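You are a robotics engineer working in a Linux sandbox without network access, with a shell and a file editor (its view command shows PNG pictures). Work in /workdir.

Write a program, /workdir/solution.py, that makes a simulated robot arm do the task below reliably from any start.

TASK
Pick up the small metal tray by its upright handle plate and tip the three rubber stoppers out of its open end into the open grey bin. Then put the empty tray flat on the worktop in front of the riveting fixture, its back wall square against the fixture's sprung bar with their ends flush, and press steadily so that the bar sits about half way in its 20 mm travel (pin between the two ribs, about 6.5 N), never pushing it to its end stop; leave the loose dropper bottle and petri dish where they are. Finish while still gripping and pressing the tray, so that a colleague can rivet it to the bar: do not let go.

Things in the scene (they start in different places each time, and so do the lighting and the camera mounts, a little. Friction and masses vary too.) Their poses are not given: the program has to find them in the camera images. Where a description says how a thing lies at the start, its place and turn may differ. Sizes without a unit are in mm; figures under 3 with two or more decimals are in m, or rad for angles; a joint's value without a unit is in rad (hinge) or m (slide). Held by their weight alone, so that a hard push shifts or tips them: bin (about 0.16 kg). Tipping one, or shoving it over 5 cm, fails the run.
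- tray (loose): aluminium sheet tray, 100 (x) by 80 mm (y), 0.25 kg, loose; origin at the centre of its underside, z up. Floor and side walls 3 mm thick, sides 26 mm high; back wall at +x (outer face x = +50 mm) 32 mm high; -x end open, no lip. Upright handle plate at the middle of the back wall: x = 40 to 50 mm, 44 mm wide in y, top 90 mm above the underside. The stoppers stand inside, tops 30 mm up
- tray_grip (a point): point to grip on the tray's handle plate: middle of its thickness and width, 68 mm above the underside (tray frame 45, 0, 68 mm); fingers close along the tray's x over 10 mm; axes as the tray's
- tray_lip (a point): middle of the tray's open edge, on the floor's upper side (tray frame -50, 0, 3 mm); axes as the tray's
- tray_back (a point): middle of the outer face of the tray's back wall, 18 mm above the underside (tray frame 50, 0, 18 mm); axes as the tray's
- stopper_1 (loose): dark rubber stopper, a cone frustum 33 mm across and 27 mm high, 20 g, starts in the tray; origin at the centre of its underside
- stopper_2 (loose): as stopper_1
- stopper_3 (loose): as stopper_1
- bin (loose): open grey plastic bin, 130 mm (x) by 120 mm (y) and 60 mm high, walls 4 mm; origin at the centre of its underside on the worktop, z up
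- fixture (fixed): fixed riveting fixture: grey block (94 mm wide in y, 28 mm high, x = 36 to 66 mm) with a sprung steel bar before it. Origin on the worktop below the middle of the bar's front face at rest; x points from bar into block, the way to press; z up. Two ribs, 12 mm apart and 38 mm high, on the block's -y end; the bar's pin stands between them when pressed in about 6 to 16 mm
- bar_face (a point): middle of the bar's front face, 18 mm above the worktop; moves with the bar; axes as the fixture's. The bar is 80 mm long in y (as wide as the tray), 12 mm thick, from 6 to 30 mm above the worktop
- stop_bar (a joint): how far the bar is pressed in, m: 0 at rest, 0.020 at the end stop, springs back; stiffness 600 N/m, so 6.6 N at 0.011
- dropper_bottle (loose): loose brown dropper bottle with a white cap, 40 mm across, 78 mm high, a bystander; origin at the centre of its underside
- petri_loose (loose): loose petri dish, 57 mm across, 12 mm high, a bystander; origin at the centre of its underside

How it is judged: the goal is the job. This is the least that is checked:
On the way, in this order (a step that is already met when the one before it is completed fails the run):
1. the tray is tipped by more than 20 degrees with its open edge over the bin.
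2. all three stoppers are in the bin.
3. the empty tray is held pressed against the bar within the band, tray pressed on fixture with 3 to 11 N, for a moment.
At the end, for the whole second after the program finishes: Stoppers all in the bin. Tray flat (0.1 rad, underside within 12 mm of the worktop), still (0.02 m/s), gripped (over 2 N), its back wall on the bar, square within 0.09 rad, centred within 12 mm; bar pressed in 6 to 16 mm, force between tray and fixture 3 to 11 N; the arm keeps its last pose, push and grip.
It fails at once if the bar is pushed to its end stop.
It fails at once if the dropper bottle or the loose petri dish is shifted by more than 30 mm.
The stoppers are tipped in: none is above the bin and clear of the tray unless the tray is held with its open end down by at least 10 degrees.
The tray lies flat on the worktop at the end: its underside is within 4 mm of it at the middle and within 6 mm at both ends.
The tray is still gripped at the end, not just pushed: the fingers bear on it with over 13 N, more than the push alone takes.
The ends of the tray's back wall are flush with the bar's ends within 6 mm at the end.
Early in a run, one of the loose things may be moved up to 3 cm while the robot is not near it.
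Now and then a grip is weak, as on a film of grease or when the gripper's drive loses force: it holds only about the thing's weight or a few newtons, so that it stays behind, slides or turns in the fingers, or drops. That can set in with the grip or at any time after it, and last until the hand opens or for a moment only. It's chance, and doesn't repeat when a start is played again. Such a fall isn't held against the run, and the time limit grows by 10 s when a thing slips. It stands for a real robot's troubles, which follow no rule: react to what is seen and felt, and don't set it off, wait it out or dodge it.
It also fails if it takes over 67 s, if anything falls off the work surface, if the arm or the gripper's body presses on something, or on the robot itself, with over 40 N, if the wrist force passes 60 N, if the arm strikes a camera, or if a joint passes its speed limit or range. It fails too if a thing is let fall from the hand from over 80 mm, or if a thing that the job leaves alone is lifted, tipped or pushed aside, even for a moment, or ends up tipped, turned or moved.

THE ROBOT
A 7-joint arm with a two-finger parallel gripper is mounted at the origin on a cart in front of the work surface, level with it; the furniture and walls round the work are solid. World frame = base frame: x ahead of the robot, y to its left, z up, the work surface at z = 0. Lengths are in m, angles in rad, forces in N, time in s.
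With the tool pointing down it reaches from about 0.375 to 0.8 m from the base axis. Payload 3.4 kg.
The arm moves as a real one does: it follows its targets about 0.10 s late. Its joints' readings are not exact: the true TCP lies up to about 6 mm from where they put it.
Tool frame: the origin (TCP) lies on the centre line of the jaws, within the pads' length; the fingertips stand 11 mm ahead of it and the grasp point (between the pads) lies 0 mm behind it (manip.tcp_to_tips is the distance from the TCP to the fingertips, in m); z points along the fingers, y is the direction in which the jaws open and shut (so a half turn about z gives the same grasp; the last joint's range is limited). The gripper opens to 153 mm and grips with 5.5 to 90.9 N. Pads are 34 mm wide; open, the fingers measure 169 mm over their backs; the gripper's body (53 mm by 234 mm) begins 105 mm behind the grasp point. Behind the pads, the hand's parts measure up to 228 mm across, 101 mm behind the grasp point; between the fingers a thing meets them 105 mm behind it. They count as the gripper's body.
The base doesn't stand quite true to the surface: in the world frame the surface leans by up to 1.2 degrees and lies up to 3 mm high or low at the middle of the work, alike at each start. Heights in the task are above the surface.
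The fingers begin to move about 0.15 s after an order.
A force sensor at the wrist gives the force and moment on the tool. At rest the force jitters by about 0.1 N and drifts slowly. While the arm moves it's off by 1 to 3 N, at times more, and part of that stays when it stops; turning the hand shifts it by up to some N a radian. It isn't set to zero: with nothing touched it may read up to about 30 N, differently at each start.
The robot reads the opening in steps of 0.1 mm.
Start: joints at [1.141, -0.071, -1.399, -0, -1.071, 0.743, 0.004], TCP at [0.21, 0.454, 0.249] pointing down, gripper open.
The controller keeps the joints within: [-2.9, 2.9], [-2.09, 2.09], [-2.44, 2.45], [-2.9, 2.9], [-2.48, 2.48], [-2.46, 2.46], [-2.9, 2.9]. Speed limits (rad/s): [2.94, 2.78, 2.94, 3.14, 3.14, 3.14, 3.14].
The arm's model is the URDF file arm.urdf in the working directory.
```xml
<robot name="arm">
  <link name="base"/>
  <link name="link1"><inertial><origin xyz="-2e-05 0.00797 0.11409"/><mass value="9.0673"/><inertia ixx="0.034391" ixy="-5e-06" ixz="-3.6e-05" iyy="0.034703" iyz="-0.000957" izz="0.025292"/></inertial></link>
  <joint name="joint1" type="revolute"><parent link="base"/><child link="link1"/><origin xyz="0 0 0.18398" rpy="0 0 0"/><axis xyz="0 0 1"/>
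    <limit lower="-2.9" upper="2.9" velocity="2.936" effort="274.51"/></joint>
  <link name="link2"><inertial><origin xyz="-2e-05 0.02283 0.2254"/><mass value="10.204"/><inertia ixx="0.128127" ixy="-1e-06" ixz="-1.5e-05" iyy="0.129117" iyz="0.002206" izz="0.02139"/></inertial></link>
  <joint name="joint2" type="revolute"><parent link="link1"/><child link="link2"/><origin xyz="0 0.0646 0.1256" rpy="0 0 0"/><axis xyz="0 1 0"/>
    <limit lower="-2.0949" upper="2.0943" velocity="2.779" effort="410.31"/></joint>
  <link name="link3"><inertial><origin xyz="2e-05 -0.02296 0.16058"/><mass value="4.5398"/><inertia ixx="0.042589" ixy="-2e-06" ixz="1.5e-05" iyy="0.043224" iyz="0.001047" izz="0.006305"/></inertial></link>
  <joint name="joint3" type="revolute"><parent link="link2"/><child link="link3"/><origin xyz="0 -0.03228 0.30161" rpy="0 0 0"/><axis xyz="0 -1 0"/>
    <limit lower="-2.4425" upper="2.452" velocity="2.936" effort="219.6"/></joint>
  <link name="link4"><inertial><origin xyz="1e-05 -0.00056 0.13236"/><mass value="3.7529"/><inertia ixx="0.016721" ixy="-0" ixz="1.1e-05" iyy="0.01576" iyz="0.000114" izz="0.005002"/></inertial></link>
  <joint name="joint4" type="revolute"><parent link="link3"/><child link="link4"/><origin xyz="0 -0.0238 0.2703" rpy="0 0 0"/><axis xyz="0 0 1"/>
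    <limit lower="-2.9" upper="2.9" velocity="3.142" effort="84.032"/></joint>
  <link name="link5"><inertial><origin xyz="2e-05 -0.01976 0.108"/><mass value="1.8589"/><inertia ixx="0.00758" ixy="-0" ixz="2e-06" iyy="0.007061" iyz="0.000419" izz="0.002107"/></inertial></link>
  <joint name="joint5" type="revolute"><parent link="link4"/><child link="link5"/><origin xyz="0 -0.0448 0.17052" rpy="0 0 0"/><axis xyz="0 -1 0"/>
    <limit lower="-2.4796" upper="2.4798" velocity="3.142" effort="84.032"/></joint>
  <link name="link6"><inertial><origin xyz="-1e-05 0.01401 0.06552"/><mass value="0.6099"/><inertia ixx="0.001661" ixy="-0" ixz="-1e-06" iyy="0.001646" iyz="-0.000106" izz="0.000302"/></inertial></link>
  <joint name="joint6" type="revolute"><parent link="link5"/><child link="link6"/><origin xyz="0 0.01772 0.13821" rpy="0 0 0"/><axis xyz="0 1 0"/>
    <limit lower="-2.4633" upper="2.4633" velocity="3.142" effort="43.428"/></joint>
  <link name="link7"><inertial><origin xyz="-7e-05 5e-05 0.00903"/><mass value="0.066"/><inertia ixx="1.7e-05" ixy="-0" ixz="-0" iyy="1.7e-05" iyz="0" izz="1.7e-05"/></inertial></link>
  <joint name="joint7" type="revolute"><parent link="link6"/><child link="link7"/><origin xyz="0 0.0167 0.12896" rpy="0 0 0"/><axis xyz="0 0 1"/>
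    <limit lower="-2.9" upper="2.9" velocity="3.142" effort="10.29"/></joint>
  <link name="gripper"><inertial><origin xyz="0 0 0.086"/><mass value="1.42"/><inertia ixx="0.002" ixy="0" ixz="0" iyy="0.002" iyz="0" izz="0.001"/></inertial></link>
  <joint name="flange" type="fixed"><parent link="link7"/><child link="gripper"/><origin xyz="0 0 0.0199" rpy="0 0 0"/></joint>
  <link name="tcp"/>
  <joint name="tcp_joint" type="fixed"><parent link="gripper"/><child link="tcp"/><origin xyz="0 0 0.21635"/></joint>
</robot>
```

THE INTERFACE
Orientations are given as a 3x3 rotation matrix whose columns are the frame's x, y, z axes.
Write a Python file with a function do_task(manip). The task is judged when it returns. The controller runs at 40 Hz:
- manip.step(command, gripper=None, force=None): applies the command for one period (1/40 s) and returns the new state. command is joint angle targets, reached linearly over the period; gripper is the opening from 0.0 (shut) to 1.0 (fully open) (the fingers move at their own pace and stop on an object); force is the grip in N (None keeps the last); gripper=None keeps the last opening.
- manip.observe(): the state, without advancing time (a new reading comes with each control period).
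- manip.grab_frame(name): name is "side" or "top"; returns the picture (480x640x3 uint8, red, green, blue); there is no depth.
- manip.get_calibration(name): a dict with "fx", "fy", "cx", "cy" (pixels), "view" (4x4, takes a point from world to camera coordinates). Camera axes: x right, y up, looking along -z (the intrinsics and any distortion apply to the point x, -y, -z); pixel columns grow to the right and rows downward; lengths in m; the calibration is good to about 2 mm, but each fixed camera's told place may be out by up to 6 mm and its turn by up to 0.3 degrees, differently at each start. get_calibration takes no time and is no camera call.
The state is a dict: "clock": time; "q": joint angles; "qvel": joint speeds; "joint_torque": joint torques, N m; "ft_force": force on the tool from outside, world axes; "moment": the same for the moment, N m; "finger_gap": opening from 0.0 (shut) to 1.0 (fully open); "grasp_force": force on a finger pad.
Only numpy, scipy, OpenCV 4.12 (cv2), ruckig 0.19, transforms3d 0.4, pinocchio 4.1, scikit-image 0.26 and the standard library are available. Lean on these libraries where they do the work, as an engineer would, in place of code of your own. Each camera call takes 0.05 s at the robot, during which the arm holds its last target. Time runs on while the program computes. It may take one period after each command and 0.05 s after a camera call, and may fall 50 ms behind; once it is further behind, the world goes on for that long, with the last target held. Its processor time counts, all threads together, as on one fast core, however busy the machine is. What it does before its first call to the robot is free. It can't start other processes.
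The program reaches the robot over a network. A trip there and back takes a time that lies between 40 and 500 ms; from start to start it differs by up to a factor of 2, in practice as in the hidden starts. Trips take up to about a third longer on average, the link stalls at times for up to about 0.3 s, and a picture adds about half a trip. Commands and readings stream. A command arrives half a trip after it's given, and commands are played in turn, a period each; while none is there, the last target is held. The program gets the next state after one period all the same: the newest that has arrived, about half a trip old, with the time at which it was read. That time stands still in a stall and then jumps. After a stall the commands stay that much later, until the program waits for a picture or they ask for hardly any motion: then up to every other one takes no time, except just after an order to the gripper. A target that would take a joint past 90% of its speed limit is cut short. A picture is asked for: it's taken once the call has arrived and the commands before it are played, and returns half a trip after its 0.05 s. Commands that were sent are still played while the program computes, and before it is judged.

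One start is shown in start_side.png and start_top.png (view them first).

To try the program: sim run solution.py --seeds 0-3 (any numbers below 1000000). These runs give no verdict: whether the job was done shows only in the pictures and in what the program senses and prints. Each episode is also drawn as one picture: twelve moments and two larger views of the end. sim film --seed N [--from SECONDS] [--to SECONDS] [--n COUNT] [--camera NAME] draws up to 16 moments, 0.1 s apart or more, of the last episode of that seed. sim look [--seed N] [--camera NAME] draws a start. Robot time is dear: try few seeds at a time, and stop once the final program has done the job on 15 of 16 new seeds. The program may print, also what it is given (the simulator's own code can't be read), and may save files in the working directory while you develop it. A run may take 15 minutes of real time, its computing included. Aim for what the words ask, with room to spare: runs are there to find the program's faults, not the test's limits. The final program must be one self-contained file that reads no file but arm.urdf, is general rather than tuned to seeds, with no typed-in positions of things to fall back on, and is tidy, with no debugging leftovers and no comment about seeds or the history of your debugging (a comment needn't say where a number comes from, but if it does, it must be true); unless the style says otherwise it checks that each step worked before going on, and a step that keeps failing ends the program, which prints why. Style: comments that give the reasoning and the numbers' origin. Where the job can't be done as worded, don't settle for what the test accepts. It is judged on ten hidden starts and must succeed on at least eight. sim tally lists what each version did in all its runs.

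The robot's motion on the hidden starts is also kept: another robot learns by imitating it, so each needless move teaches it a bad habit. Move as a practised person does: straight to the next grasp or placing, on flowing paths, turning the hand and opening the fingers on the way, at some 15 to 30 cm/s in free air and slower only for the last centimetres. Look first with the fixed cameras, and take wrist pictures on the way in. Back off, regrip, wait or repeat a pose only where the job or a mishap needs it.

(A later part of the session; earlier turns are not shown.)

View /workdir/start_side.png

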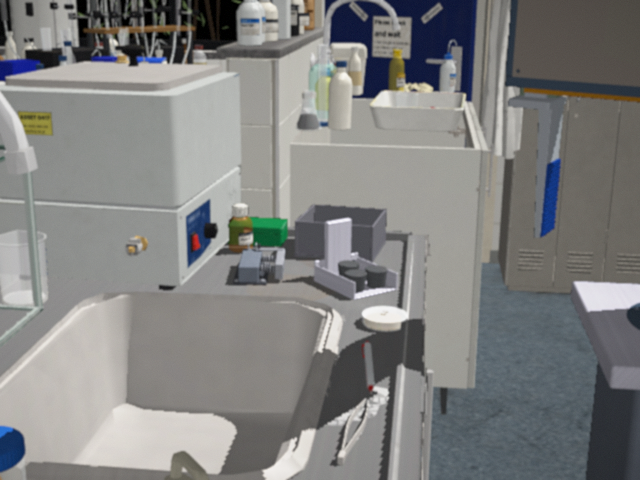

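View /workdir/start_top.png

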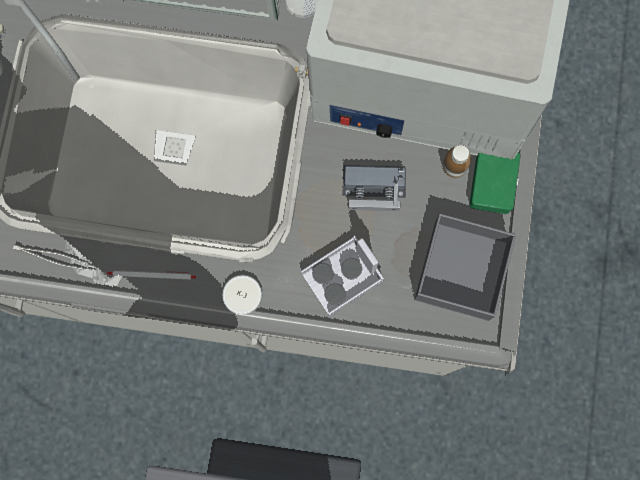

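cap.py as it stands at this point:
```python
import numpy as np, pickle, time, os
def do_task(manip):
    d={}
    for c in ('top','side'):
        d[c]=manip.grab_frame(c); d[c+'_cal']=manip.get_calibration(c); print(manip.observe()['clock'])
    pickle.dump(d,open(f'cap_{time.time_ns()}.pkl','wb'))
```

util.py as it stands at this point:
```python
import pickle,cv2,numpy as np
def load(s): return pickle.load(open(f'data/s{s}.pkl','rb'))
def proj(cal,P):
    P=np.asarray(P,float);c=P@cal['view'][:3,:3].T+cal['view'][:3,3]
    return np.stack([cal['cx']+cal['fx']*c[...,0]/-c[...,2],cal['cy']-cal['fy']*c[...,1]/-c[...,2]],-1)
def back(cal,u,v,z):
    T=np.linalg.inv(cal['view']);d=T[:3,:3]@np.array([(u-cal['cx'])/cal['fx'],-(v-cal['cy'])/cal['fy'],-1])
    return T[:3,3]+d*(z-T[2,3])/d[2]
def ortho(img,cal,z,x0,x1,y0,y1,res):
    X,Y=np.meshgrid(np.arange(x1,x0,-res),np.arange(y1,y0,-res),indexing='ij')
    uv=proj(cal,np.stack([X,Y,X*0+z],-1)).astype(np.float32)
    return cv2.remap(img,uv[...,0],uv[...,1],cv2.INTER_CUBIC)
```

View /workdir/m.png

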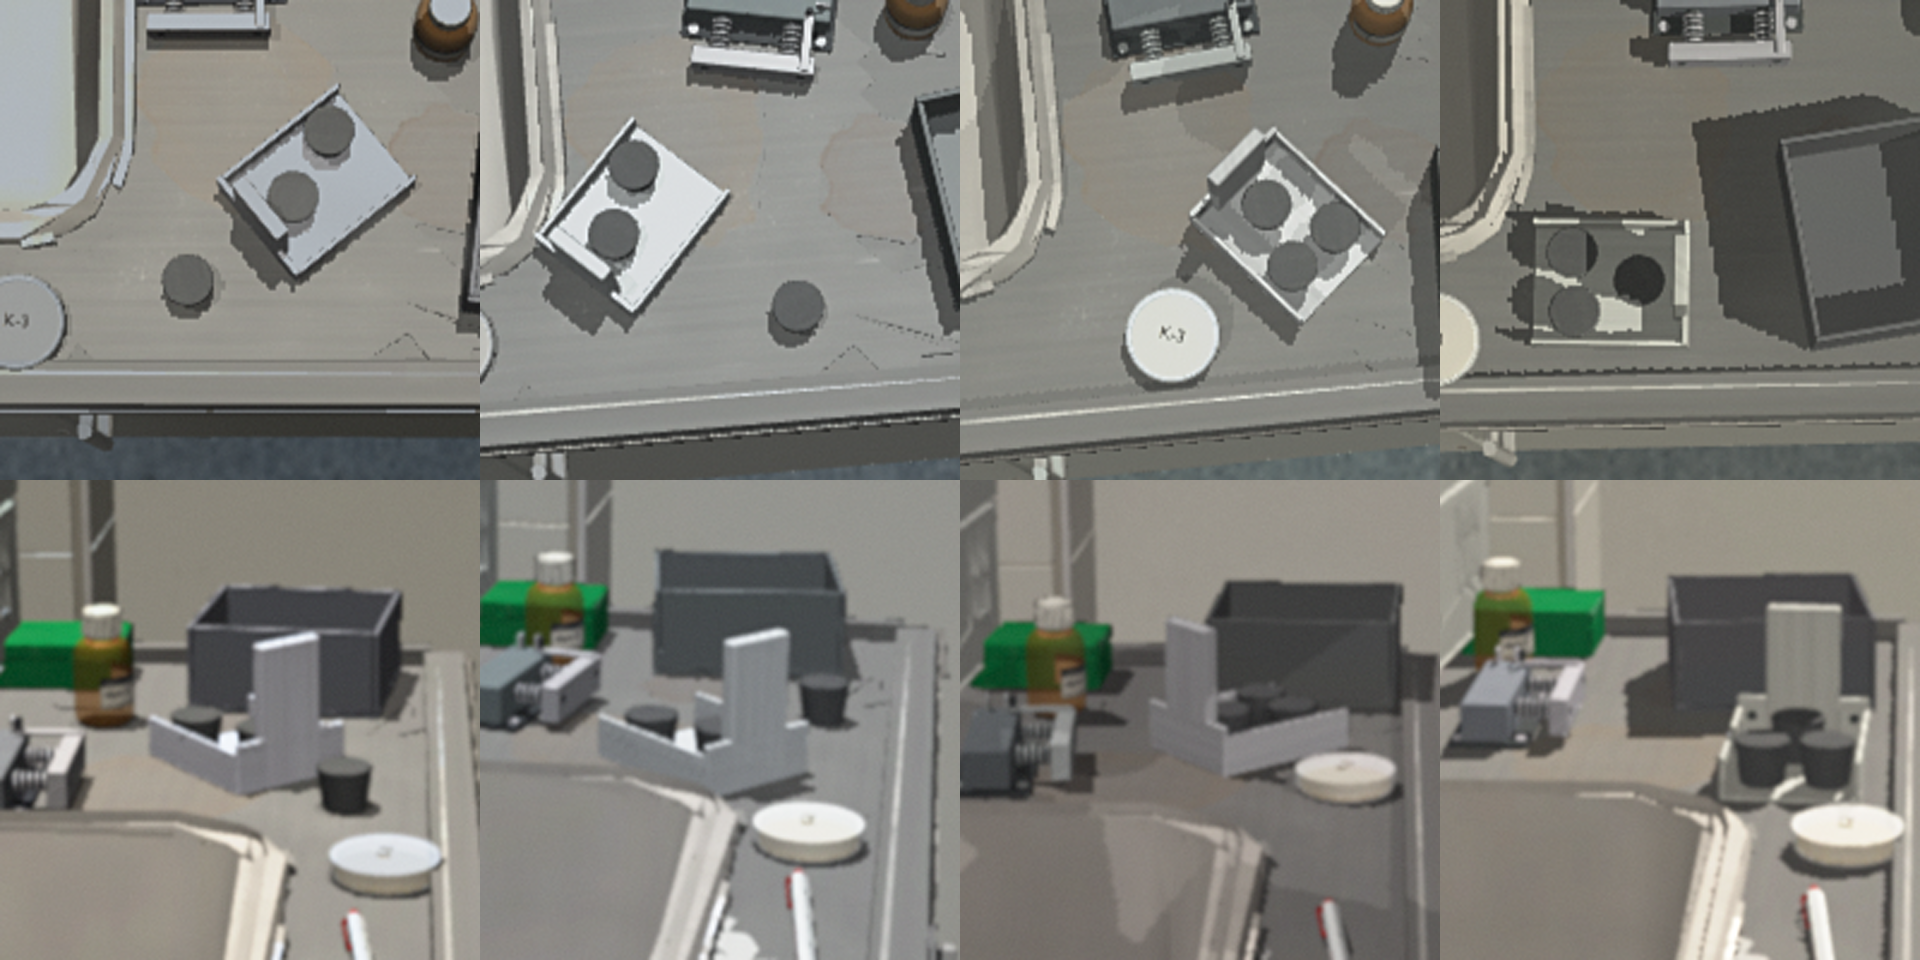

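```bash
cd /workdir; cat > ident.py <<'E'
import glob,pickle,cv2,numpy as np,os
L={s:cv2.imread(f'looks/top_{s}.png')[...,::-1].astype(float) for s in range(64)}
for f in glob.glob('cap_*.pkl'):
    d=pickle.load(open(f,'rb'))
    s=min(L,key=lambda s:np.abs(L[s]-d['top']).mean()); os.rename(f,f'data/s{s}.pkl')
E
sim run cap.py --seeds 20,21,23,24,25,28,30,44,52,56 | tail -1; python ident.py; ls data
cat > vis.py <<'E'
import cv2
import numpy as np
from scipy.spatial.transform import Rotation

MM = 1e-3


def pose(x=0.0, y=0.0, z=0.0, yaw=0.0, pitch=0.0):
    """4x4 pose: turned by yaw about z, then by pitch about its own y."""
    T = np.eye(4)
    T[:3, :3] = Rotation.from_euler("ZY", [yaw, pitch]).as_matrix()
    T[:3, 3] = x, y, z
    return T


def apply(T, points):
    return np.asarray(points) @ T[:3, :3].T + T[:3, 3]


def yaw_of(T):
    return np.arctan2(-T[0, 1], T[1, 1])


class Shape:
    """A thing made of boxes (x0, x1, y0, y1, z0, z1 in mm), with points along its creases."""

    def __init__(self, boxes, spacing=4.0):
        boxes = np.array(boxes, float).reshape(-1, 3, 2) * MM
        self.lo, self.hi = boxes[..., 0], boxes[..., 1]
        points, tangents = [], []
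        for a, b, c in np.eye(3, dtype=int)[[[0, 1, 2], [1, 2, 0], [2, 0, 1]]]:
            levels = [np.unique(boxes[:, axis.argmax()]) for axis in (a, b, c)]
            along = np.arange(levels[0][0] + 1.7 * MM, levels[0][-1] - MM, spacing * MM)
            u, v, w = (g.reshape(-1, 1) for g in np.meshgrid(along, levels[1], levels[2]))
            p = u * a + v * b + w * c
            # On a crease an odd number of the four quadrants round the line is solid.
            solid = sum(self._contains(p + 0.1 * MM * (i * b + j * c)) for i in (-1, 1) for j in (-1, 1))
            points.append(p[solid % 2 == 1])
            tangents.append(np.tile(a, (len(points[-1]), 1)))
        self.points, self.tangents = np.vstack(points), np.vstack(tangents).astype(float)

    def _contains(self, p):
        return ((p[:, None] > self.lo) & (p[:, None] < self.hi)).all(2).any(1).astype(int)

    def hides(self, T, points, eye):
        """Which of the world points the shape, at pose T, hides from the eye."""
        inverse = np.linalg.inv(T)
        p = apply(inverse, points)
        ray = apply(inverse, eye) - p + 1e-9
        t0 = (self.lo + 0.05 * MM - p[:, None]) / ray[:, None]
        t1 = (self.hi - 0.05 * MM - p[:, None]) / ray[:, None]
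        enter, leave = np.minimum(t0, t1).max(2), np.maximum(t0, t1).min(2)
        return ((enter < leave) & (leave > 0)).any(1)


TRAY = Shape([(-50, 50, -40, 40, 0, 3), (-50, 50, -40, -37, 0, 26), (-50, 50, 37, 40, 0, 26),
              (47, 50, -40, 40, 0, 32), (40, 50, -22, 22, 0, 90)], 3)
BIN = Shape([(-65, 65, -60, 60, 0, 4), (-65, -61, -60, 60, 0, 60), (61, 65, -60, 60, 0, 60),
             (-65, 65, -60, -56, 0, 60), (-65, 65, 56, 60, 0, 60)], 6)
FIXTURE = Shape([(0, 12, -40, 40, 6, 30), (36, 66, -47, 47, 0, 28), (20, 70, -49, 49, 0, 3),
                 (4, 42, -35, -29, 30, 33)], 3)


class View:
    """One picture with its camera."""

    def __init__(self, image, calibration):
        self.image = image
        self.focal = np.array([calibration["fx"], -calibration["fy"]])
        self.centre = np.array([calibration["cx"], calibration["cy"]])
        self.to_camera = np.array(calibration["view"], float)
        self.eye = np.linalg.inv(self.to_camera)[:3, 3]
        # In the logarithm an edge is as strong in shadow as in light.
        self.log = cv2.LUT(image, np.log(np.arange(256, dtype=np.float32) + 15))

    def project(self, points):
        c = apply(self.to_camera, points)
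        return self.centre + self.focal * c[..., :2] / -c[..., 2:]

    def sample(self, uv):
        return cv2.remap(self.log, uv.astype(np.float32), None, cv2.INTER_LINEAR, borderMode=cv2.BORDER_REPLICATE)

    def edge_table(self, uv, tangent, normal, reach):
        """How much of an edge lies at each half pixel along the normals, from 0 to 1."""
        offsets = np.arange(-reach - 0.5, reach + 1, 0.5, dtype=np.float32)
        line = uv[:, None].astype(np.float32) + offsets[:, None] * normal[:, None].astype(np.float32)
        a, b, c = (self.sample(line + k * tangent[:, None].astype(np.float32)) for k in (-1.5, 0, 1.5))
        mean, grey = (a + b + c) / 3, np.full((1, 3), 1 / 3, np.float32)
        across = np.sqrt(cv2.transform((mean[:, 2:] - mean[:, :-2]) ** 2, grey))
        along = np.sqrt(cv2.transform((a - c)[:, 1:-1] ** 2, grey)) / 3
        edge = np.maximum(across - along, 0)
        return edge / (cv2.dilate(edge, np.ones((1, 5))) + 0.04)


def fit(shape, T, views, spread, pivot=(0, 0, 0), screens=(), side_slack=0.0, passes=2):
    """Move the shape from pose T until its creases lie on edges in the pictures.

    spread: how far it may be out (x, y, z, roll, pitch, yaw about the pivot, own axes).
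    side_slack: how far the last view's picture may be shifted (pixels).
    Returns the pose, the mean edge strength under the creases in each view, and that shift.
    """
    rng = np.random.default_rng(0)
    spread = np.r_[spread, side_slack, side_slack]
    sigma, total, pivot = spread.copy(), np.zeros(8), np.asarray(pivot, float)
    for _ in range(passes):
        points, R = apply(T, shape.points), T[:3, :3]
        rows, samples = [], []
        for view in views:
            seen = ~shape.hides(T, points, view.eye)
            for screen, where in screens:
                seen &= ~screen.hides(where, points, view.eye)
            uv = view.project(points)
            tangent = view.project(points + MM * shape.tangents @ R.T) - uv
            length = np.linalg.norm(tangent, axis=1)
            seen &= length > 0.15
            uv, tangent, p = uv[seen], tangent[seen] / length[seen, None], points[seen]
            normal = tangent[:, ::-1] * [-1, 1]
            shift = np.stack([((view.project(p + MM * axis) - uv) * normal).sum(1) / MM for axis in R.T], 1)
            last = view is views[-1]
            rows.append(np.c_[shift, np.cross(shape.points[seen] - pivot, shift), normal * last])
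            samples.append((uv + total[6:] * last, tangent, normal, length[seen]))
        J = np.vstack(rows)
        reach = int(np.clip(2.5 * np.linalg.norm(J * sigma, axis=1).max(), 3, 30))
        table = np.vstack([v.edge_table(*s[:3], reach) for v, s in zip(views, samples)])
        weight = np.concatenate([s[3] for s in samples]).astype(np.float32)
        weight /= weight.sum()
        base = np.arange(len(J), dtype=np.int32) * table.shape[1]
        J2 = (2 * J.T).astype(np.float32)
        # Cross-entropy search: thin walls give twin edges 2 px apart that trap a local method.
        step, cov = np.zeros(8), np.diag(sigma ** 2)
        for _ in range(9):
            blur = np.sqrt(np.mean(((J @ cov) * J).sum(1))) * 0.6
            soft = cv2.GaussianBlur(table, (0, 1), max(blur, 0.5))
            trials = rng.multivariate_normal(step, cov, 250, method="eigh", check_valid="ignore")
            index = np.clip(trials.astype(np.float32) @ J2 + (2 * reach + 0.5), 0, 4 * reach).astype(np.int32)
            score = soft.take(index + base) @ weight - 0.002 * (((total + trials) / (spread + 1e-9)) ** 2).sum(1)
            best = trials[np.argsort(score)[-20:]]
            step, cov = best.mean(0), 0.2 * cov + np.cov(best.T)
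        move = np.eye(4)
        move[:3, :3] = Rotation.from_rotvec(step[3:6]).as_matrix()
        move[:3, 3] = step[:3] + pivot - move[:3, :3] @ pivot
        T, total, sigma = T @ move, total + step, np.minimum(sigma, [2 * MM] * 3 + [0.03] * 3 + [1.5] * 2)
    strength = table.take(np.clip(step @ J2 + 2 * reach + 0.5, 0, 4 * reach).astype(int) + base)
    ends = np.cumsum([len(r) for r in rows])[:-1]
    quality = [s @ w / (w.sum() + 1e-9) for s, w in zip(np.split(strength, ends), np.split(weight, ends))]
    return T, np.array(quality), total[6:]


# Outlines for the coarse search: height and axis-parallel lines (x0, x1, y0, y1), in mm.
OUTLINES = {
    "tray": (20, [(-50, 50, -39, -39), (-50, 50, 39, 39), (49, 49, -40, 40), (-50, -50, -40, 40)]),
    "bin": (60, [(-64, 64, -58, -58), (-64, 64, 58, 58), (63, 63, -60, 60), (-63, -63, -60, 60)]),
    "fixture": (29, [(0, 0, -40, 40), (12, 12, -40, 40), (36, 36, -47, 47), (66, 66, -47, 47),
                     (36, 66, -47, -47), (36, 66, 47, 47), (0, 12, 40, 40), (0, 12, -40, -40)]),
}


def candidates(view, outline, centre, radius, count):
    """Poses on the worktop, within radius of centre, at which an outline fits the top view best."""
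    height, lines = outline
    cell, margin = 2.5 * MM, 30
    n = int(radius / cell)
    axis = np.arange(-n - margin, n + margin + 1) * cell
    grid = np.stack(np.meshgrid(axis + centre[0], axis + centre[1], [height * MM], indexing="ij"), -1)[:, :, 0]
    flat = cv2.cvtColor(view.sample(view.project(grid)), cv2.COLOR_RGB2GRAY)
    middle, size = n + margin, 2 * n + 1
    found = []
    for degrees in range(0, 90, 5):
        turned = cv2.warpAffine(flat, cv2.getRotationMatrix2D((middle, middle), -degrees, 1), flat.shape,
                                borderMode=cv2.BORDER_REPLICATE)
        gx, gy = (np.abs(cv2.Sobel(turned, -1, *d, scale=1 / 8)) for d in ((0, 1), (1, 0)))
        sums = []
        for edge in (gy - 1.5 * gx, gx - 1.5 * gy):
            edge = np.maximum(edge, 0)
            sums.append(cv2.integral(cv2.GaussianBlur(edge / (edge + 0.03), (3, 3), 0), sdepth=cv2.CV_32F))
        for quarter in range(4):
            yaw = np.radians(degrees + 90 * quarter)
            score, R = 0, pose(yaw=quarter * np.pi / 2)[:2, :2]
            for line in lines:
                (i0, i1), (j0, j1) = np.sort(np.rint(R @ np.reshape(line, (2, 2)) * MM / cell).astype(int)) + margin
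                S = sums[int(i0 == i1)]
                score = score + sum(sign * S[i:i + size, j:j + size] for sign, i, j in
                                    ((1, i1 + 1, j1 + 1), (-1, i0, j1 + 1), (-1, i1 + 1, j0), (1, i0, j0)))
            for _ in range(2):
                _, value, _, (j, i) = cv2.minMaxLoc(score)
                cv2.circle(score, (j, i), 12, 0, -1)
                xy = pose(yaw=np.radians(degrees))[:2, :2] @ [i - n, j - n] * cell + centre
                found.append((value, xy, yaw))
    kept = []
    for value, xy, yaw in sorted(found, key=lambda f: -f[0]):
        if not any(np.linalg.norm(xy - k[0]) < 0.012 and np.cos(yaw - k[1]) > 0.95 for k in kept):
            kept.append((xy, yaw))
            if len(kept) == count:
                break
    return [pose(*xy, 0, yaw) for xy, yaw in kept]
E
cat > t1.py <<'E'
from vis import *
from util import load
import time,glob,re
cv2.setNumThreads(1)
def draw(view,shape,T,img,off=0,k=4,o=(0,0),col=(255,0,0)):
    p=apply(T,shape.points);p=p[~shape.hides(T,p,view.eye)]
    for u in (view.project(p)+off-o+.5)*k-.5: cv2.circle(img,tuple(np.rint(u).astype(int)),1,col,-1)
if __name__=='__main__':
  seeds=sorted(int(re.findall(r'\d+',f)[0]) for f in glob.glob('data/s*.pkl'))
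  out={}
  for s in seeds:
    d=load(s);V=[View(d[c],d[c+'_cal']) for c in('top','side')]
    out[s]={}
    for name,sh in(('tray',TRAY),('bin',BIN),('fixture',FIXTURE)):
        t=time.time();C=candidates(V[0],OUTLINES[name],(.53,-.1),.28,8);t1=time.time()
        F=[fit(sh,T,V,[3*MM,3*MM,0,0,0,.04],side_slack=6) for T in C];t2=time.time()
        o=np.argsort([-f[1].sum() for f in F]);T,q,off=F[o[0]];out[s][name]=F[o[0]]
        print(s,name,o[0],T[:2,3].round(4),round(np.degrees(yaw_of(T)),1),q.round(2),off.round(1),'2nd',F[o[1]][1].round(2),round(t1-t,3),round(t2-t1,3))
  import pickle;pickle.dump(out,open('fits.pkl','wb'))
E
export OMP_NUM_THREADS=1; python t1.py
```

```text
10 run
s0.pkl
s1.pkl
s10.pkl
s11.pkl
s12.pkl
s13.pkl
s2.pkl
s20.pkl
s21.pkl
s23.pkl
s24.pkl
s25.pkl
s28.pkl
s3.pkl
s30.pkl
s4.pkl
s44.pkl
s5.pkl
s52.pkl
s56.pkl
s6.pkl
s7.pkl
s8.pkl
s9.pkl
0 tray 1 [ 0.4879 -0.0392] -61.1 [0.65 0.4 ] [2.4 6.7] 2nd [0.53 0.23] 0.093 0.237
0 bin 0 [ 0.524  -0.2788] 3.8 [0.64 0.56] [2.4 5.5] 2nd [0.64 0.55] 0.079 0.148
0 fixture 0 [ 0.6024 -0.1148] -10.6 [0.53 0.47] [1.6 8.1] 2nd [0.24 0.35] 0.115 0.232
1 tray 1 [ 0.4732 -0.0436] -47.9 [0.74 0.4 ] [-2.1 -1.6] 2nd [0.61 0.32] 0.075 0.214
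1 bin 1 [ 0.5065 -0.2643] -7.9 [0.64 0.48] [-1.1 -1.1] 2nd [0.63 0.47] 0.071 0.167
1 fixture 0 [ 0.5938 -0.0661] 2.9 [0.48 0.43] [-1.4 -0.9] 2nd [0.28 0.22] 0.11 0.204
2 tray 1 [ 0.4944 -0.0535] -33.2 [0.68 0.5 ] [-1.   5.3] 2nd [0.56 0.42] 0.079 0.176
2 bin 0 [ 0.5162 -0.2122] 172.5 [0.65 0.49] [-0.9  5.5] 2nd [0.66 0.48] 0.075 0.151
2 fixture 0 [ 0.6055 -0.0524] -9.7 [0.54 0.51] [-0.9  7.2] 2nd [0.34 0.31] 0.109 0.21
3 tray 7 [ 0.4733 -0.1264] -4.5 [0.58 0.54] [ 0.7 -3.8] 2nd [0.38 0.47] 0.075 0.224
3 bin 0 [ 0.5012 -0.2831] 176.8 [0.67 0.52] [ 1.4 -1.9] 2nd [0.66 0.51] 0.078 0.16
3 fixture 0 [ 0.5607 -0.0555] 3.8 [0.51 0.41] [-0.5  0.3] 2nd [0.28 0.19] 0.115 0.195
4 tray 0 [ 0.4628 -0.1249] 69.3 [0.73 0.46] [-6.7  3.8] 2nd [0.55 0.17] 0.082 0.222
4 bin 0 [ 0.4534 -0.287 ] 174.3 [0.68 0.49] [-6.3  2.8] 2nd [0.68 0.48] 0.069 0.17
4 fixture 0 [ 0.5902 -0.0543] -10.3 [0.51 0.21] [1.5 0.8] 2nd [0.27 0.2 ] 0.122 0.225
5 tray 1 [ 0.5394 -0.1139] -80.6 [0.62 0.46] [-2.2  0.3] 2nd [0.49 0.32] 0.08 0.205
5 bin 0 [ 0.4816 -0.2701] 172.0 [0.7  0.53] [-2.8  1.7] 2nd [0.7  0.52] 0.077 0.151
5 fixture 0 [ 0.611  -0.0744] -5.3 [0.55 0.46] [-1.7  3.1] 2nd [0.35 0.28] 0.117 0.21
6 tray 1 [ 0.4735 -0.0694] -95.0 [0.58 0.44] [1.  1.8] 2nd [0.34 0.4 ] 0.081 0.202
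6 bin 0 [ 0.5316 -0.2688] 177.2 [0.68 0.48] [2.2 0.3] 2nd [0.68 0.47] 0.068 0.155
6 fixture 0 [ 0.5623 -0.0804] -2.8 [0.46 0.46] [2.  1.9] 2nd [0.26 0.34] 0.107 0.204
7 tray 6 [ 0.4858 -0.1242] 5.4 [0.59 0.59] [-0.5 -1.1] 2nd [0.52 0.43] 0.075 0.186
7 bin 1 [ 0.493  -0.2576] -174.2 [0.75 0.52] [0.1 1.1] 2nd [0.72 0.52] 0.08 0.147
7 fixture 0 [ 0.5831 -0.0747] -6.0 [0.53 0.43] [-1.   2.4] 2nd [0.25 0.37] 0.108 0.17
8 tray 0 [ 0.4373 -0.1054] 68.5 [0.73 0.43] [ 1.9 -5.4] 2nd [0.57 0.17] 0.053 0.171
8 bin 0 [ 0.4778 -0.2846] 177.9 [0.66 0.52] [ 1.  -3.5] 2nd [0.66 0.52] 0.06 0.135
8 fixture 0 [ 0.5556 -0.0683] 6.1 [0.55 0.38] [ 1.1 -3.5] 2nd [0.27 0.31] 0.104 0.202
9 tray 0 [ 0.4544 -0.084 ] 37.4 [0.65 0.44] [-0.5  5.1] 2nd [0.55 0.31] 0.071 0.203
9 bin 1 [ 0.5126 -0.2778] -172.9 [0.66 0.49] [0.6 8.3] 2nd [0.66 0.48] 0.074 0.123
9 fixture 0 [ 0.5653 -0.1312] 6.3 [0.48 0.31] [ 1.  -6.6] 2nd [0.27 0.33] 0.088 0.168
10 tray 3 [ 0.4674 -0.0779] -28.1 [0.7  0.47] [-0.3  1.6] 2nd [0.56 0.41] 0.056 0.185
10 bin 0 [ 0.4846 -0.2461] 6.0 [0.69 0.38] [-1.5  2. ] 2nd [0.69 0.37] 0.064 0.119
10 fixture 0 [ 0.6079 -0.0508] -8.2 [0.49 0.33] [-2.1  4.7] 2nd [0.27 0.29] 0.101 0.178
11 tray 1 [ 0.5012 -0.0641] -106.2 [0.6  0.47] [-12.5  -2.3] 2nd [0.53 0.2 ] 0.069 0.198
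11 bin 0 [ 0.4459 -0.2058] 173.8 [0.62 0.37] [-11.6  -2.7] 2nd [0.65 0.27] 0.064 0.156
11 fixture 0 [ 0.5864 -0.057 ] -11.6 [0.53 0.5 ] [-12.5  -0.4] 2nd [0.23 0.22] 0.102 0.22
12 tray 0 [ 0.5118 -0.0778] 81.5 [0.72 0.45] [-2.4 -0.1] 2nd [0.63 0.29] 0.084 0.208
12 bin 0 [ 0.485  -0.2628] 173.2 [0.77 0.51] [-3.5 -0.1] 2nd [0.76 0.49] 0.082 0.156
12 fixture 0 [ 0.598  -0.0888] -7.6 [0.56 0.48] [-2.9  0.9] 2nd [0.23 0.22] 0.11 0.212
13 tray 0 [ 0.4949 -0.0782] 162.6 [0.63 0.48] [ 3.8 -2.4] 2nd [0.52 0.36] 0.07 0.216
13 bin 1 [ 0.5106 -0.271 ] -8.5 [0.65 0.44] [3.7 0.4] 2nd [0.66 0.41] 0.073 0.153
13 fixture 0 [ 0.5598 -0.132 ] -5.4 [0.5  0.44] [4.4 0. ] 2nd [0.26 0.29] 0.108 0.204
20 tray 1 [ 0.4575 -0.0519] -91.9 [0.62 0.47] [-5.7 -1.1] 2nd [0.51 0.28] 0.075 0.198
20 bin 0 [ 0.4872 -0.2295] 8.5 [0.62 0.48] [-4.8 -1.6] 2nd [0.61 0.48] 0.075 0.149
20 fixture 0 [ 0.5999 -0.132 ] 0.4 [0.54 0.42] [-5.8  0.6] 2nd [0.38 0.25] 0.114 0.223
21 tray 1 [ 0.5227 -0.0759] -169.5 [0.59 0.55] [6.9 1.4] 2nd [0.45 0.38] 0.072 0.186
21 bin 1 [ 0.4709 -0.2253] -6.4 [0.65 0.53] [6.8 2.9] 2nd [0.64 0.53] 0.071 0.148
21 fixture 0 [ 0.6071 -0.1157] -9.1 [0.51 0.51] [7.5 4. ] 2nd [0.33 0.24] 0.115 0.21
23 tray 1 [ 0.5009 -0.0547] -20.3 [0.72 0.51] [-1.3  1.8] 2nd [0.5  0.43] 0.075 0.223
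23 bin 0 [ 0.5238 -0.2718] 174.2 [0.61 0.46] [-2.   1.9] 2nd [0.6  0.46] 0.077 0.155
23 fixture 0 [ 0.5761 -0.1385] 3.3 [0.54 0.54] [-2.2  3.4] 2nd [0.33 0.32] 0.104 0.176
24 tray 0 [ 0.5069 -0.1081] 129.2 [0.62 0.39] [-7.  -2.5] 2nd [0.55 0.25] 0.06 0.208
24 bin 1 [ 0.4859 -0.2648] -6.9 [0.66 0.48] [-3.8 -2.5] 2nd [0.63 0.5 ] 0.067 0.152
24 fixture 0 [ 0.6043 -0.0389] 1.2 [0.57 0.36] [-5.4 -0.7] 2nd [0.34 0.21] 0.105 0.207
25 tray 1 [ 0.4507 -0.0581] -102.2 [0.63 0.5 ] [-1.3  0.9] 2nd [0.52 0.28] 0.077 0.183
25 bin 1 [ 0.466  -0.2141] -174.9 [0.67 0.44] [-0.6  0.9] 2nd [0.66 0.44] 0.066 0.13
25 fixture 0 [ 0.5574 -0.1212] -3.7 [0.49 0.47] [-1.7  2.5] 2nd [0.33 0.27] 0.105 0.18
28 tray 0 [ 0.5098 -0.0315] 137.9 [0.64 0.4 ] [-0.2  1.4] 2nd [0.39 0.37] 0.062 0.185
28 bin 0 [ 0.5092 -0.2828] 8.1 [0.71 0.49] [1.3 2.2] 2nd [0.68 0.49] 0.069 0.128
28 fixture 0 [ 0.5965 -0.1152] -10.4 [0.53 0.52] [-0.3  2.7] 2nd [0.27 0.24] 0.103 0.221
30 tray 3 [ 0.4578 -0.0789] -52.2 [0.69 0.41] [-7.1 -2.1] 2nd [0.6  0.32] 0.09 0.218
30 bin 0 [ 0.5041 -0.2915] 173.5 [0.6  0.52] [-7.3 -1.1] 2nd [0.6  0.49] 0.073 0.168
30 fixture 0 [ 0.5847 -0.0814] 1.8 [0.53 0.52] [-9.9  1.5] 2nd [0.3  0.19] 0.103 0.225
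44 tray 0 [ 0.4745 -0.2439] 87.3 [0.38 0.24] [7.2 0.1] 2nd [0.33 0.23] 0.073 0.217
44 bin 0 [ 0.4926 -0.2515] 177.4 [0.66 0.48] [ 3.2 -3.1] 2nd [0.67 0.47] 0.076 0.141
44 fixture 0 [ 0.6107 -0.0573] 10.7 [0.6  0.33] [3.  0.7] 2nd [0.3  0.26] 0.111 0.205
52 tray 0 [ 0.4754 -0.0641] -1.1 [0.65 0.59] [ 1.  -1.1] 2nd [0.54 0.48] 0.074 0.221
52 bin 1 [ 0.5115 -0.2211] -8.1 [0.61 0.46] [ 1.3 -1.6] 2nd [0.6  0.47] 0.074 0.183
52 fixture 0 [ 0.5822 -0.0624] -10.9 [0.53 0.52] [-0.3 -0.1] 2nd [0.3  0.45] 0.113 0.217
56 tray 0 [ 0.5026 -0.1449] 40.9 [0.69 0.46] [3.  1.4] 2nd [0.57 0.28] 0.077 0.21
56 bin 0 [ 0.4719 -0.3007] 177.6 [0.59 0.51] [3.1 1. ] 2nd [0.59 0.5 ] 0.073 0.154
56 fixture 0 [ 0.609  -0.0942] 4.8 [0.51 0.46] [3.3 4.1] 2nd [0.34 0.25] 0.118 0.205
```

```bash
cd /workdir; cat > t2.py <<'E'
from t1 import *
import pickle
F=pickle.load(open('fits.pkl','rb'))
def mean(name,z,xr,yr,res=.00025):
    acc=[]
    for s in F:
        if s==44 and name=='tray':continue
        d=load(s);v=View(d['top'],d['top_cal'])
        X,Y=np.meshgrid(np.arange(xr[1],xr[0],-res),np.arange(yr[1],yr[0],-res),indexing='ij')
        acc.append(cv2.remap(d['top'],v.project(apply(F[s][name][0],np.stack([X,Y,X*0+z],-1))).astype(np.float32),None,cv2.INTER_CUBIC))
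    o=np.mean(acc,0).astype(np.uint8)[...,::-1].copy()
    for x in np.arange(-.1,.1,.01):
        r=int((xr[1]-x)/res);cv2.line(o,(0,r),(12,r),(0,255,255));cv2.putText(o,f'{x*1e3:.0f}',(14,r),0,.4,(0,255,255))
        r=int((yr[1]-x)/res);cv2.line(o,(r,0),(r,12),(0,255,255));cv2.putText(o,f'{x*1e3:.0f}',(r,24),0,.4,(0,255,255))
    return o
row1=np.hstack([mean('fixture',.03,(-.03,.09),(-.07,.07)),mean('fixture',.003,(-.03,.09),(-.07,.07)),mean('tray',.03,(-.06,.06),(-.07,.07))])
rows=[]
for s in (0,3):
    d=load(s);r=[]
    for c in('top','side'):
        v=View(d[c],d[c+'_cal']);o=(v.project(np.array([.53,-.15,.03]))-[105,80 if c=='top' else 70]).astype(int)
        im=cv2.resize(d[c][o[1]:o[1]+160,o[0]:o[0]+210],None,fx=4,fy=4,interpolation=cv2.INTER_CUBIC)
        for n,sh in(('tray',TRAY),('bin',BIN),('fixture',FIXTURE)): draw(v,sh,F[s][n][0],im,F[s][n][2]*(c=='side'),4,o)
        r.append(im[...,::-1])
    rows.append(np.hstack(r))
cv2.imwrite('m.png',np.vstack([cv2.resize(row1,(1680,480))]+rows))
E
python t2.py
```

View /workdir/m.png

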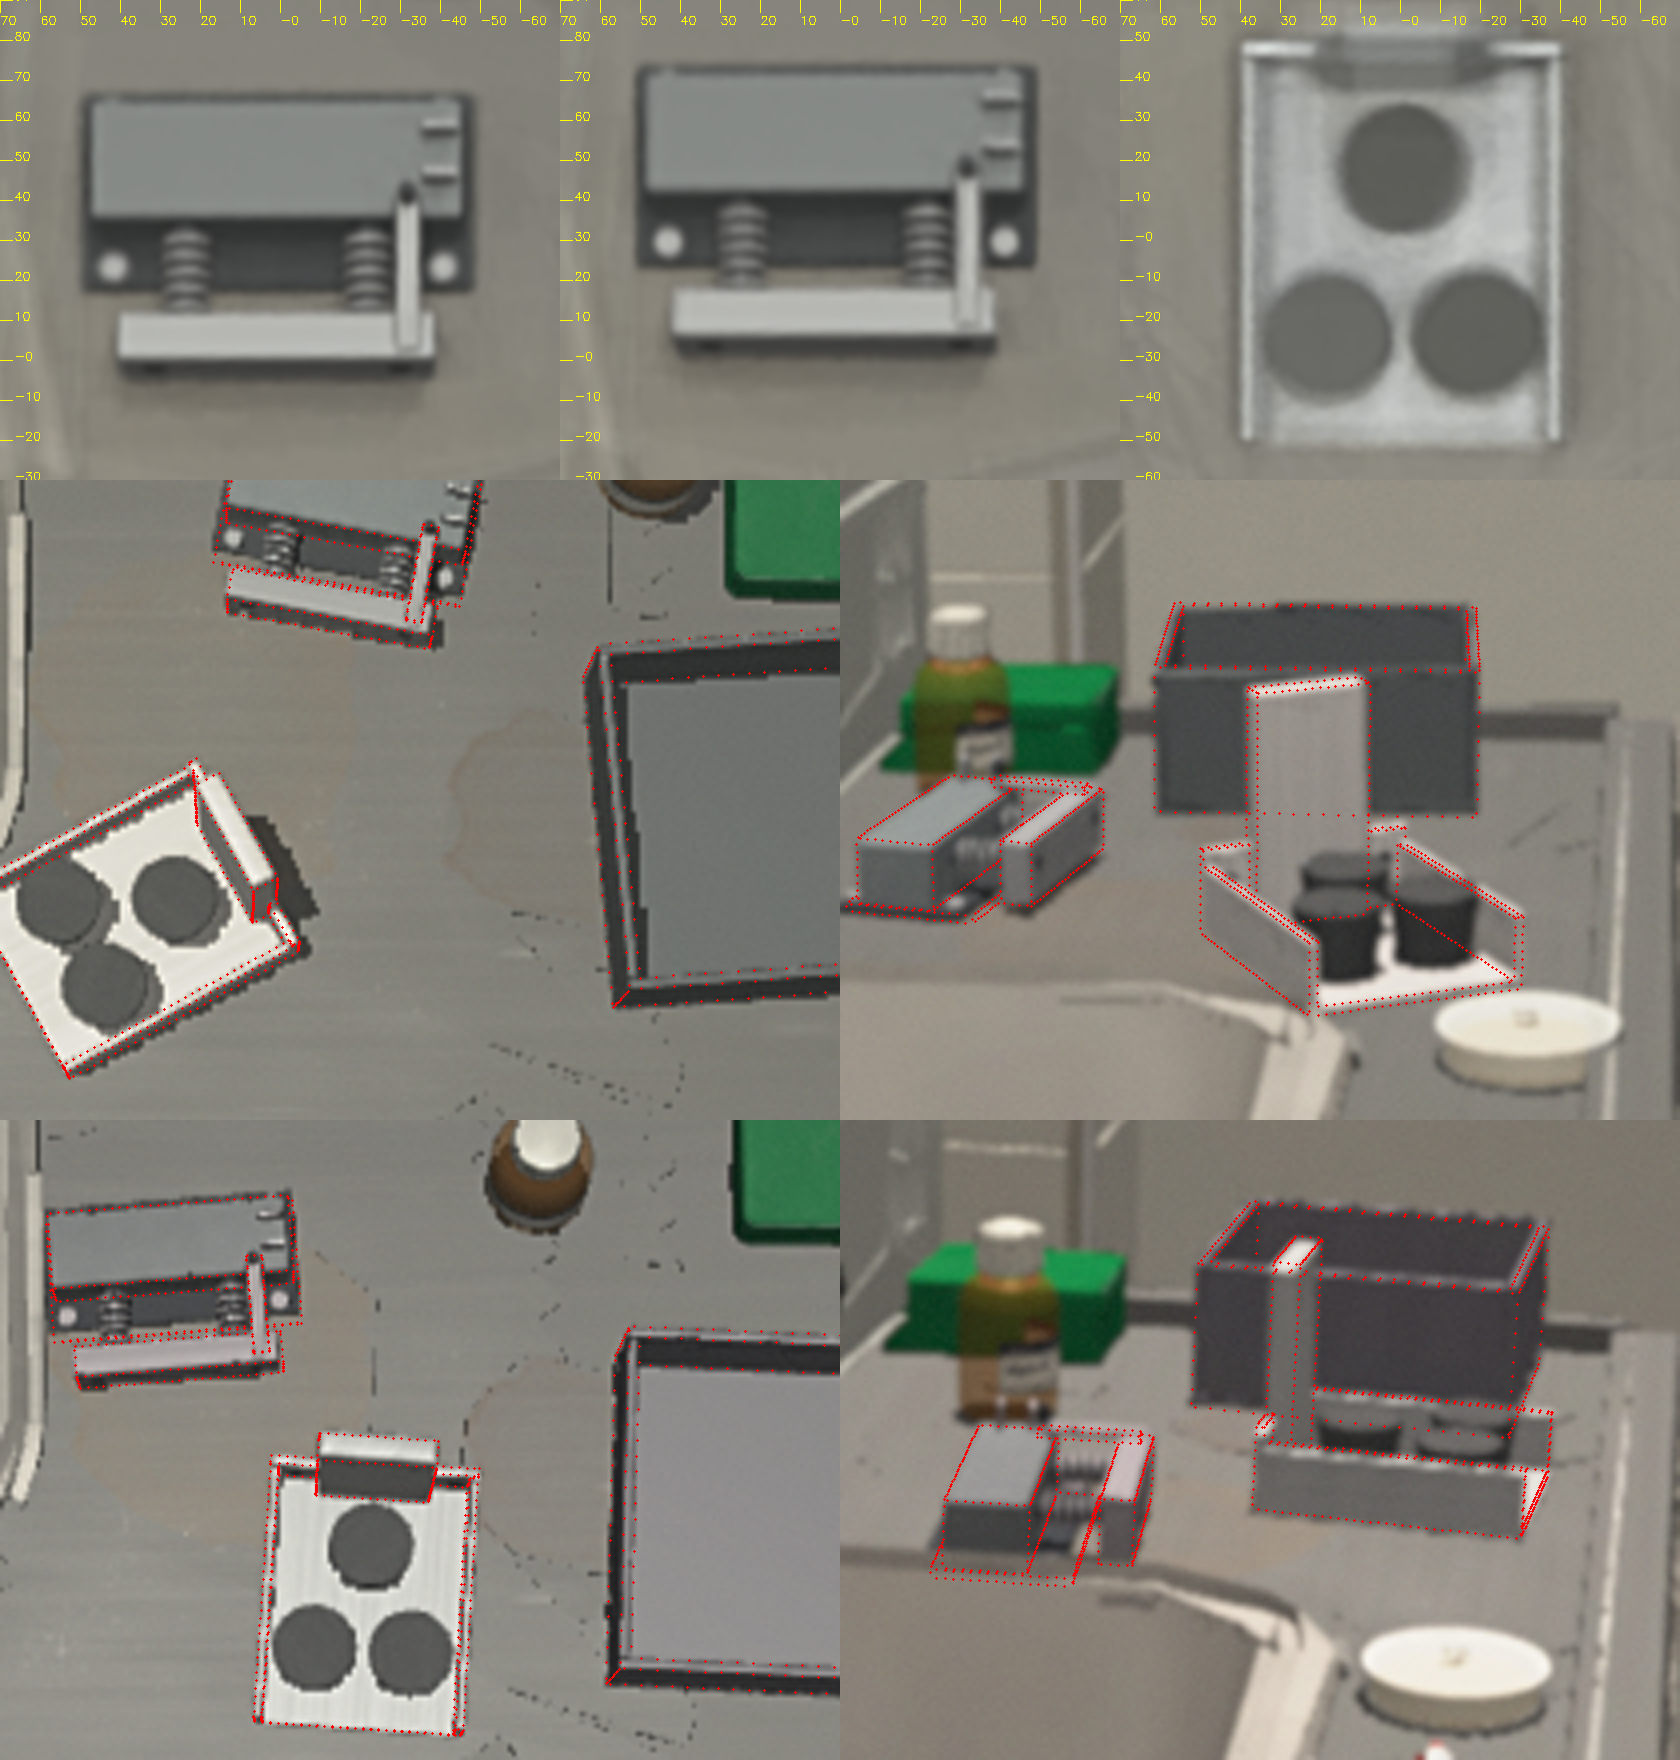

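```bash
cd /workdir; sed -i 's/(20, 70, -49, 49, 0, 3),/(23, 72, -50, 50, 0, 3),/; s/(4, 42, -35, -29, 30, 33)/(2, 41, -36, -30, 30, 33)/' vis.py
cat > kin.py <<'E'
from vis import *
import pinocchio as pin
class Kinematics:
    REST = np.array([0.0, 0.1, -1.3, 0.0, -1.0, 0.75, 0.0])
    def __init__(self):
        self.model = pin.buildModelFromUrdf("arm.urdf")
        self.data = self.model.createData()
        self.tcp = self.model.getFrameId("tcp")
    def forward(self, q):
        pin.framesForwardKinematics(self.model, self.data, q)
        return self.data.oMf[self.tcp].homogeneous
    def inverse(self, T, q):
        q = q.copy()
        for i in range(10):
            now = self.forward(q)
            error = np.r_[T[:3, 3] - now[:3, 3], pin.log3(T[:3, :3] @ now[:3, :3].T)]
            size = np.linalg.norm(error)
            if size < 1e-5:
                break
            J = pin.computeFrameJacobian(self.model, self.data, q, self.tcp, pin.LOCAL_WORLD_ALIGNED)
            pull = (self.REST - q) * [0, 1, 1, 1, 1, 1, 0] * min(size, 0.05) * (i == 0)
            q += pull + J.T @ np.linalg.solve(J @ J.T + 1e-5 * np.eye(6), error - J @ pull)
        return q
E
python - <<'E'
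from kin import *
np.set_printoptions(precision=2,suppress=True)
K=Kinematics();q0=np.array([1.141, -0.071, -1.399, -0, -1.071, 0.743, 0.004])
DOWN=np.diag([-1.,1,-1,1])
G=pose(.095,0,.068)@DOWN
for b in((.45,-.21),(.53,-.3),(.45,-.3)):
 for h in(-60,-30,0,20,40,60,90):
    h=np.radians(h);q=q0;T0=K.forward(q0)
    L=np.array([b[0]+.015*np.cos(h),b[1]+.015*np.sin(h),.1]);Tb=pose(*L,h)@G
    for s in np.linspace(0,1,60): q=K.inverse(pose(*(T0[:3,3]*(1-s)+Tb[:3,3]*s),1.137*(1-s)+h*s)@DOWN,q)
    Q=[q]
    for s in np.linspace(0,1,60): Q.append(K.inverse(pose(L[0],L[1],.1-.03*s,h,-1.1*s)@G,Q[-1]))
    Q=np.array(Q);K.forward(Q[-1]);print(b,round(np.degrees(h)),Q[0],Q[-1],'maxrate',np.abs(np.diff(Q,axis=0)).max(0).max().round(3)*59/1.1,'elbow',K.data.oMi[3].translation,'j5',K.data.oMi[5].translation,'j6',K.data.oMi[6].translation)
E
```

```text
(0.45, -0.21) -60 [-0.54  0.2  -1.3   0.   -0.93  0.71  0.51] [ 0.64 -0.63 -2.52 -1.09 -1.19  0.33  1.91] maxrate 1.7163636363636363 elbow [-0.16 -0.08  0.55] j5 [0.21 0.14 0.45] j6 [0.29 0.07 0.37]
(0.45, -0.21) -30 [-0.45  0.25 -1.25  0.   -0.91  0.74  0.07] [ 0.34 -1.75 -2.91 -0.81 -1.58 -0.36  0.83] maxrate 3.379090909090909 elbow [-0.29 -0.07  0.25] j5 [0.1  0.01 0.46] j6 [ 0.17 -0.06  0.36]
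(0.45, -0.21) 0 [-0.36  0.22 -1.27  0.   -0.92  0.73 -0.36] [-1.58 -1.01 -2.69  1.1  -1.32  0.21 -1.67] maxrate 1.8772727272727274 elbow [0.03 0.26 0.47] j5 [-0.01 -0.18  0.38] j6 [ 0.11 -0.21  0.34]
(0.45, -0.21) 20 [-0.3   0.17 -1.33  0.   -0.94  0.7  -0.65] [-1.48 -0.36 -2.28  1.04 -1.17  0.46 -2.01] maxrate 1.5554545454545454 elbow [0.02 0.11 0.59] j5 [ 0.01 -0.29  0.4 ] j6 [ 0.13 -0.32  0.34]
(0.45, -0.21) 40 [-0.25  0.09 -1.41  0.   -0.97  0.67 -0.95] [-1.35  0.06 -1.89  0.94 -1.13  0.66 -2.14] maxrate 1.2336363636363634 elbow [ 0.04 -0.01  0.61] j5 [ 0.07 -0.41  0.42] j6 [ 0.19 -0.42  0.34]
(0.45, -0.21) 60 [-0.22 -0.01 -1.5   0.   -1.02  0.63 -1.27] [-1.21  0.37 -1.51  0.85 -1.09  0.89 -2.21] maxrate 1.1263636363636365 elbow [ 0.07 -0.09  0.59] j5 [ 0.16 -0.49  0.42] j6 [ 0.27 -0.49  0.34]
(0.45, -0.21) 90 [-0.21 -0.18 -1.65  0.   -1.09  0.57 -1.79] [-0.98  0.75 -0.99  0.71 -1.    1.28 -2.33] maxrate 1.1799999999999997 elbow [ 0.14 -0.15  0.53] j5 [ 0.33 -0.54  0.43] j6 [ 0.44 -0.54  0.34]
(0.53, -0.3) -60 [-0.59  0.55 -0.9   0.   -0.77  0.92  0.46] [ 0.23 -0.39 -2.38 -1.22 -0.93  0.21  1.84] maxrate 1.9845454545454542 elbow [-0.12  0.01  0.59] j5 [0.3  0.06 0.45] j6 [ 0.37 -0.02  0.37]
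(0.53, -0.3) -30 [-0.51  0.6  -0.85  0.   -0.75  0.95  0.01] [-0.41 -0.97 -2.6  -0.24 -0.82 -0.4   0.27] maxrate 2.3599999999999994 elbow [-0.21  0.13  0.48] j5 [ 0.16 -0.11  0.46] j6 [ 0.24 -0.15  0.36]
(0.53, -0.3) 0 [-0.44  0.56 -0.9   0.   -0.77  0.92 -0.44] [-1.28 -0.43 -2.36  1.2  -0.94  0.22 -1.79] maxrate 1.9845454545454542 elbow [-0.    0.13  0.58] j5 [ 0.07 -0.26  0.39] j6 [ 0.19 -0.3   0.34]
(0.53, -0.3) 20 [-0.39  0.49 -0.98  0.   -0.8   0.88 -0.74] [-1.31  0.02 -1.96  1.1  -0.99  0.47 -1.97] maxrate 1.448181818181818 elbow [0.03 0.   0.61] j5 [ 0.09 -0.38  0.4 ] j6 [ 0.21 -0.41  0.34]
(0.53, -0.3) 40 [-0.35  0.39 -1.09  0.   -0.84  0.82 -1.05] [-1.24  0.37 -1.54  1.   -0.99  0.74 -2.05] maxrate 1.0727272727272725 elbow [ 0.07 -0.09  0.59] j5 [ 0.15 -0.49  0.41] j6 [ 0.27 -0.51  0.34]
(0.53, -0.3) 60 [-0.33  0.29 -1.21  0.   -0.89  0.76 -1.38] [-1.14  0.69 -1.11  0.92 -0.94  1.05 -2.09] maxrate 1.019090909090909 elbow [ 0.11 -0.16  0.54] j5 [ 0.24 -0.57  0.41] j6 [ 0.36 -0.59  0.34]
(0.53, -0.3) 90 [-0.34  0.12 -1.38  0.   -0.96  0.68 -1.91] [-0.95  1.14 -0.47  0.83 -0.68  1.68 -2.17] maxrate 1.3409090909090908 elbow [ 0.19 -0.2   0.44] j5 [ 0.4  -0.59  0.39] j6 [ 0.52 -0.63  0.34]
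(0.45, -0.3) -60 [-0.66  0.35 -1.13  0.   -0.86  0.79  0.39] [ 0.33 -0.77 -2.61 -1.15 -1.08  0.19  1.73] maxrate 1.9309090909090905 elbow [-0.21 -0.04  0.53] j5 [0.22 0.06 0.45] j6 [ 0.29 -0.02  0.37]
(0.45, -0.3) -30 [-0.57  0.38 -1.1   0.   -0.85  0.81 -0.05] [-1.03 -1.49 -2.8   0.59 -1.2  -0.32 -0.65] maxrate 3.6472727272727274 elbow [-0.13  0.27  0.33] j5 [ 0.04 -0.13  0.42] j6 [ 0.16 -0.15  0.34]
(0.45, -0.3) 0 [-0.49  0.33 -1.16  0.   -0.87  0.78 -0.49] [-1.55 -0.55 -2.43  1.13 -1.1   0.31 -1.85] maxrate 1.77 elbow [0.03 0.16 0.57] j5 [-0.01 -0.25  0.39] j6 [ 0.11 -0.3   0.34]
(0.45, -0.3) 20 [-0.44  0.26 -1.23  0.   -0.9   0.75 -0.79] [-1.49 -0.06 -2.02  1.04 -1.08  0.53 -2.04] maxrate 1.3945454545454545 elbow [0.03 0.02 0.61] j5 [ 0.02 -0.37  0.41] j6 [ 0.13 -0.41  0.34]
(0.45, -0.3) 40 [-0.4   0.17 -1.33  0.   -0.94  0.71 -1.1 ] [-1.38  0.3  -1.62  0.94 -1.06  0.77 -2.13] maxrate 1.0727272727272725 elbow [ 0.05 -0.08  0.6 ] j5 [ 0.07 -0.49  0.42] j6 [ 0.19 -0.51  0.34]
(0.45, -0.3) 60 [-0.38  0.07 -1.43  0.   -0.98  0.66 -1.43] [-1.25  0.59 -1.23  0.85 -1.02  1.04 -2.19] maxrate 1.019090909090909 elbow [ 0.08 -0.15  0.56] j5 [ 0.16 -0.56  0.42] j6 [ 0.27 -0.58  0.34]
(0.45, -0.3) 90 [-0.4  -0.1  -1.58  0.   -1.06  0.6  -1.97] [-1.04  0.96 -0.69  0.72 -0.86  1.52 -2.31] maxrate 1.1799999999999997 elbow [ 0.15 -0.2   0.48] j5 [ 0.33 -0.6   0.41] j6 [ 0.44 -0.63  0.34]
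```

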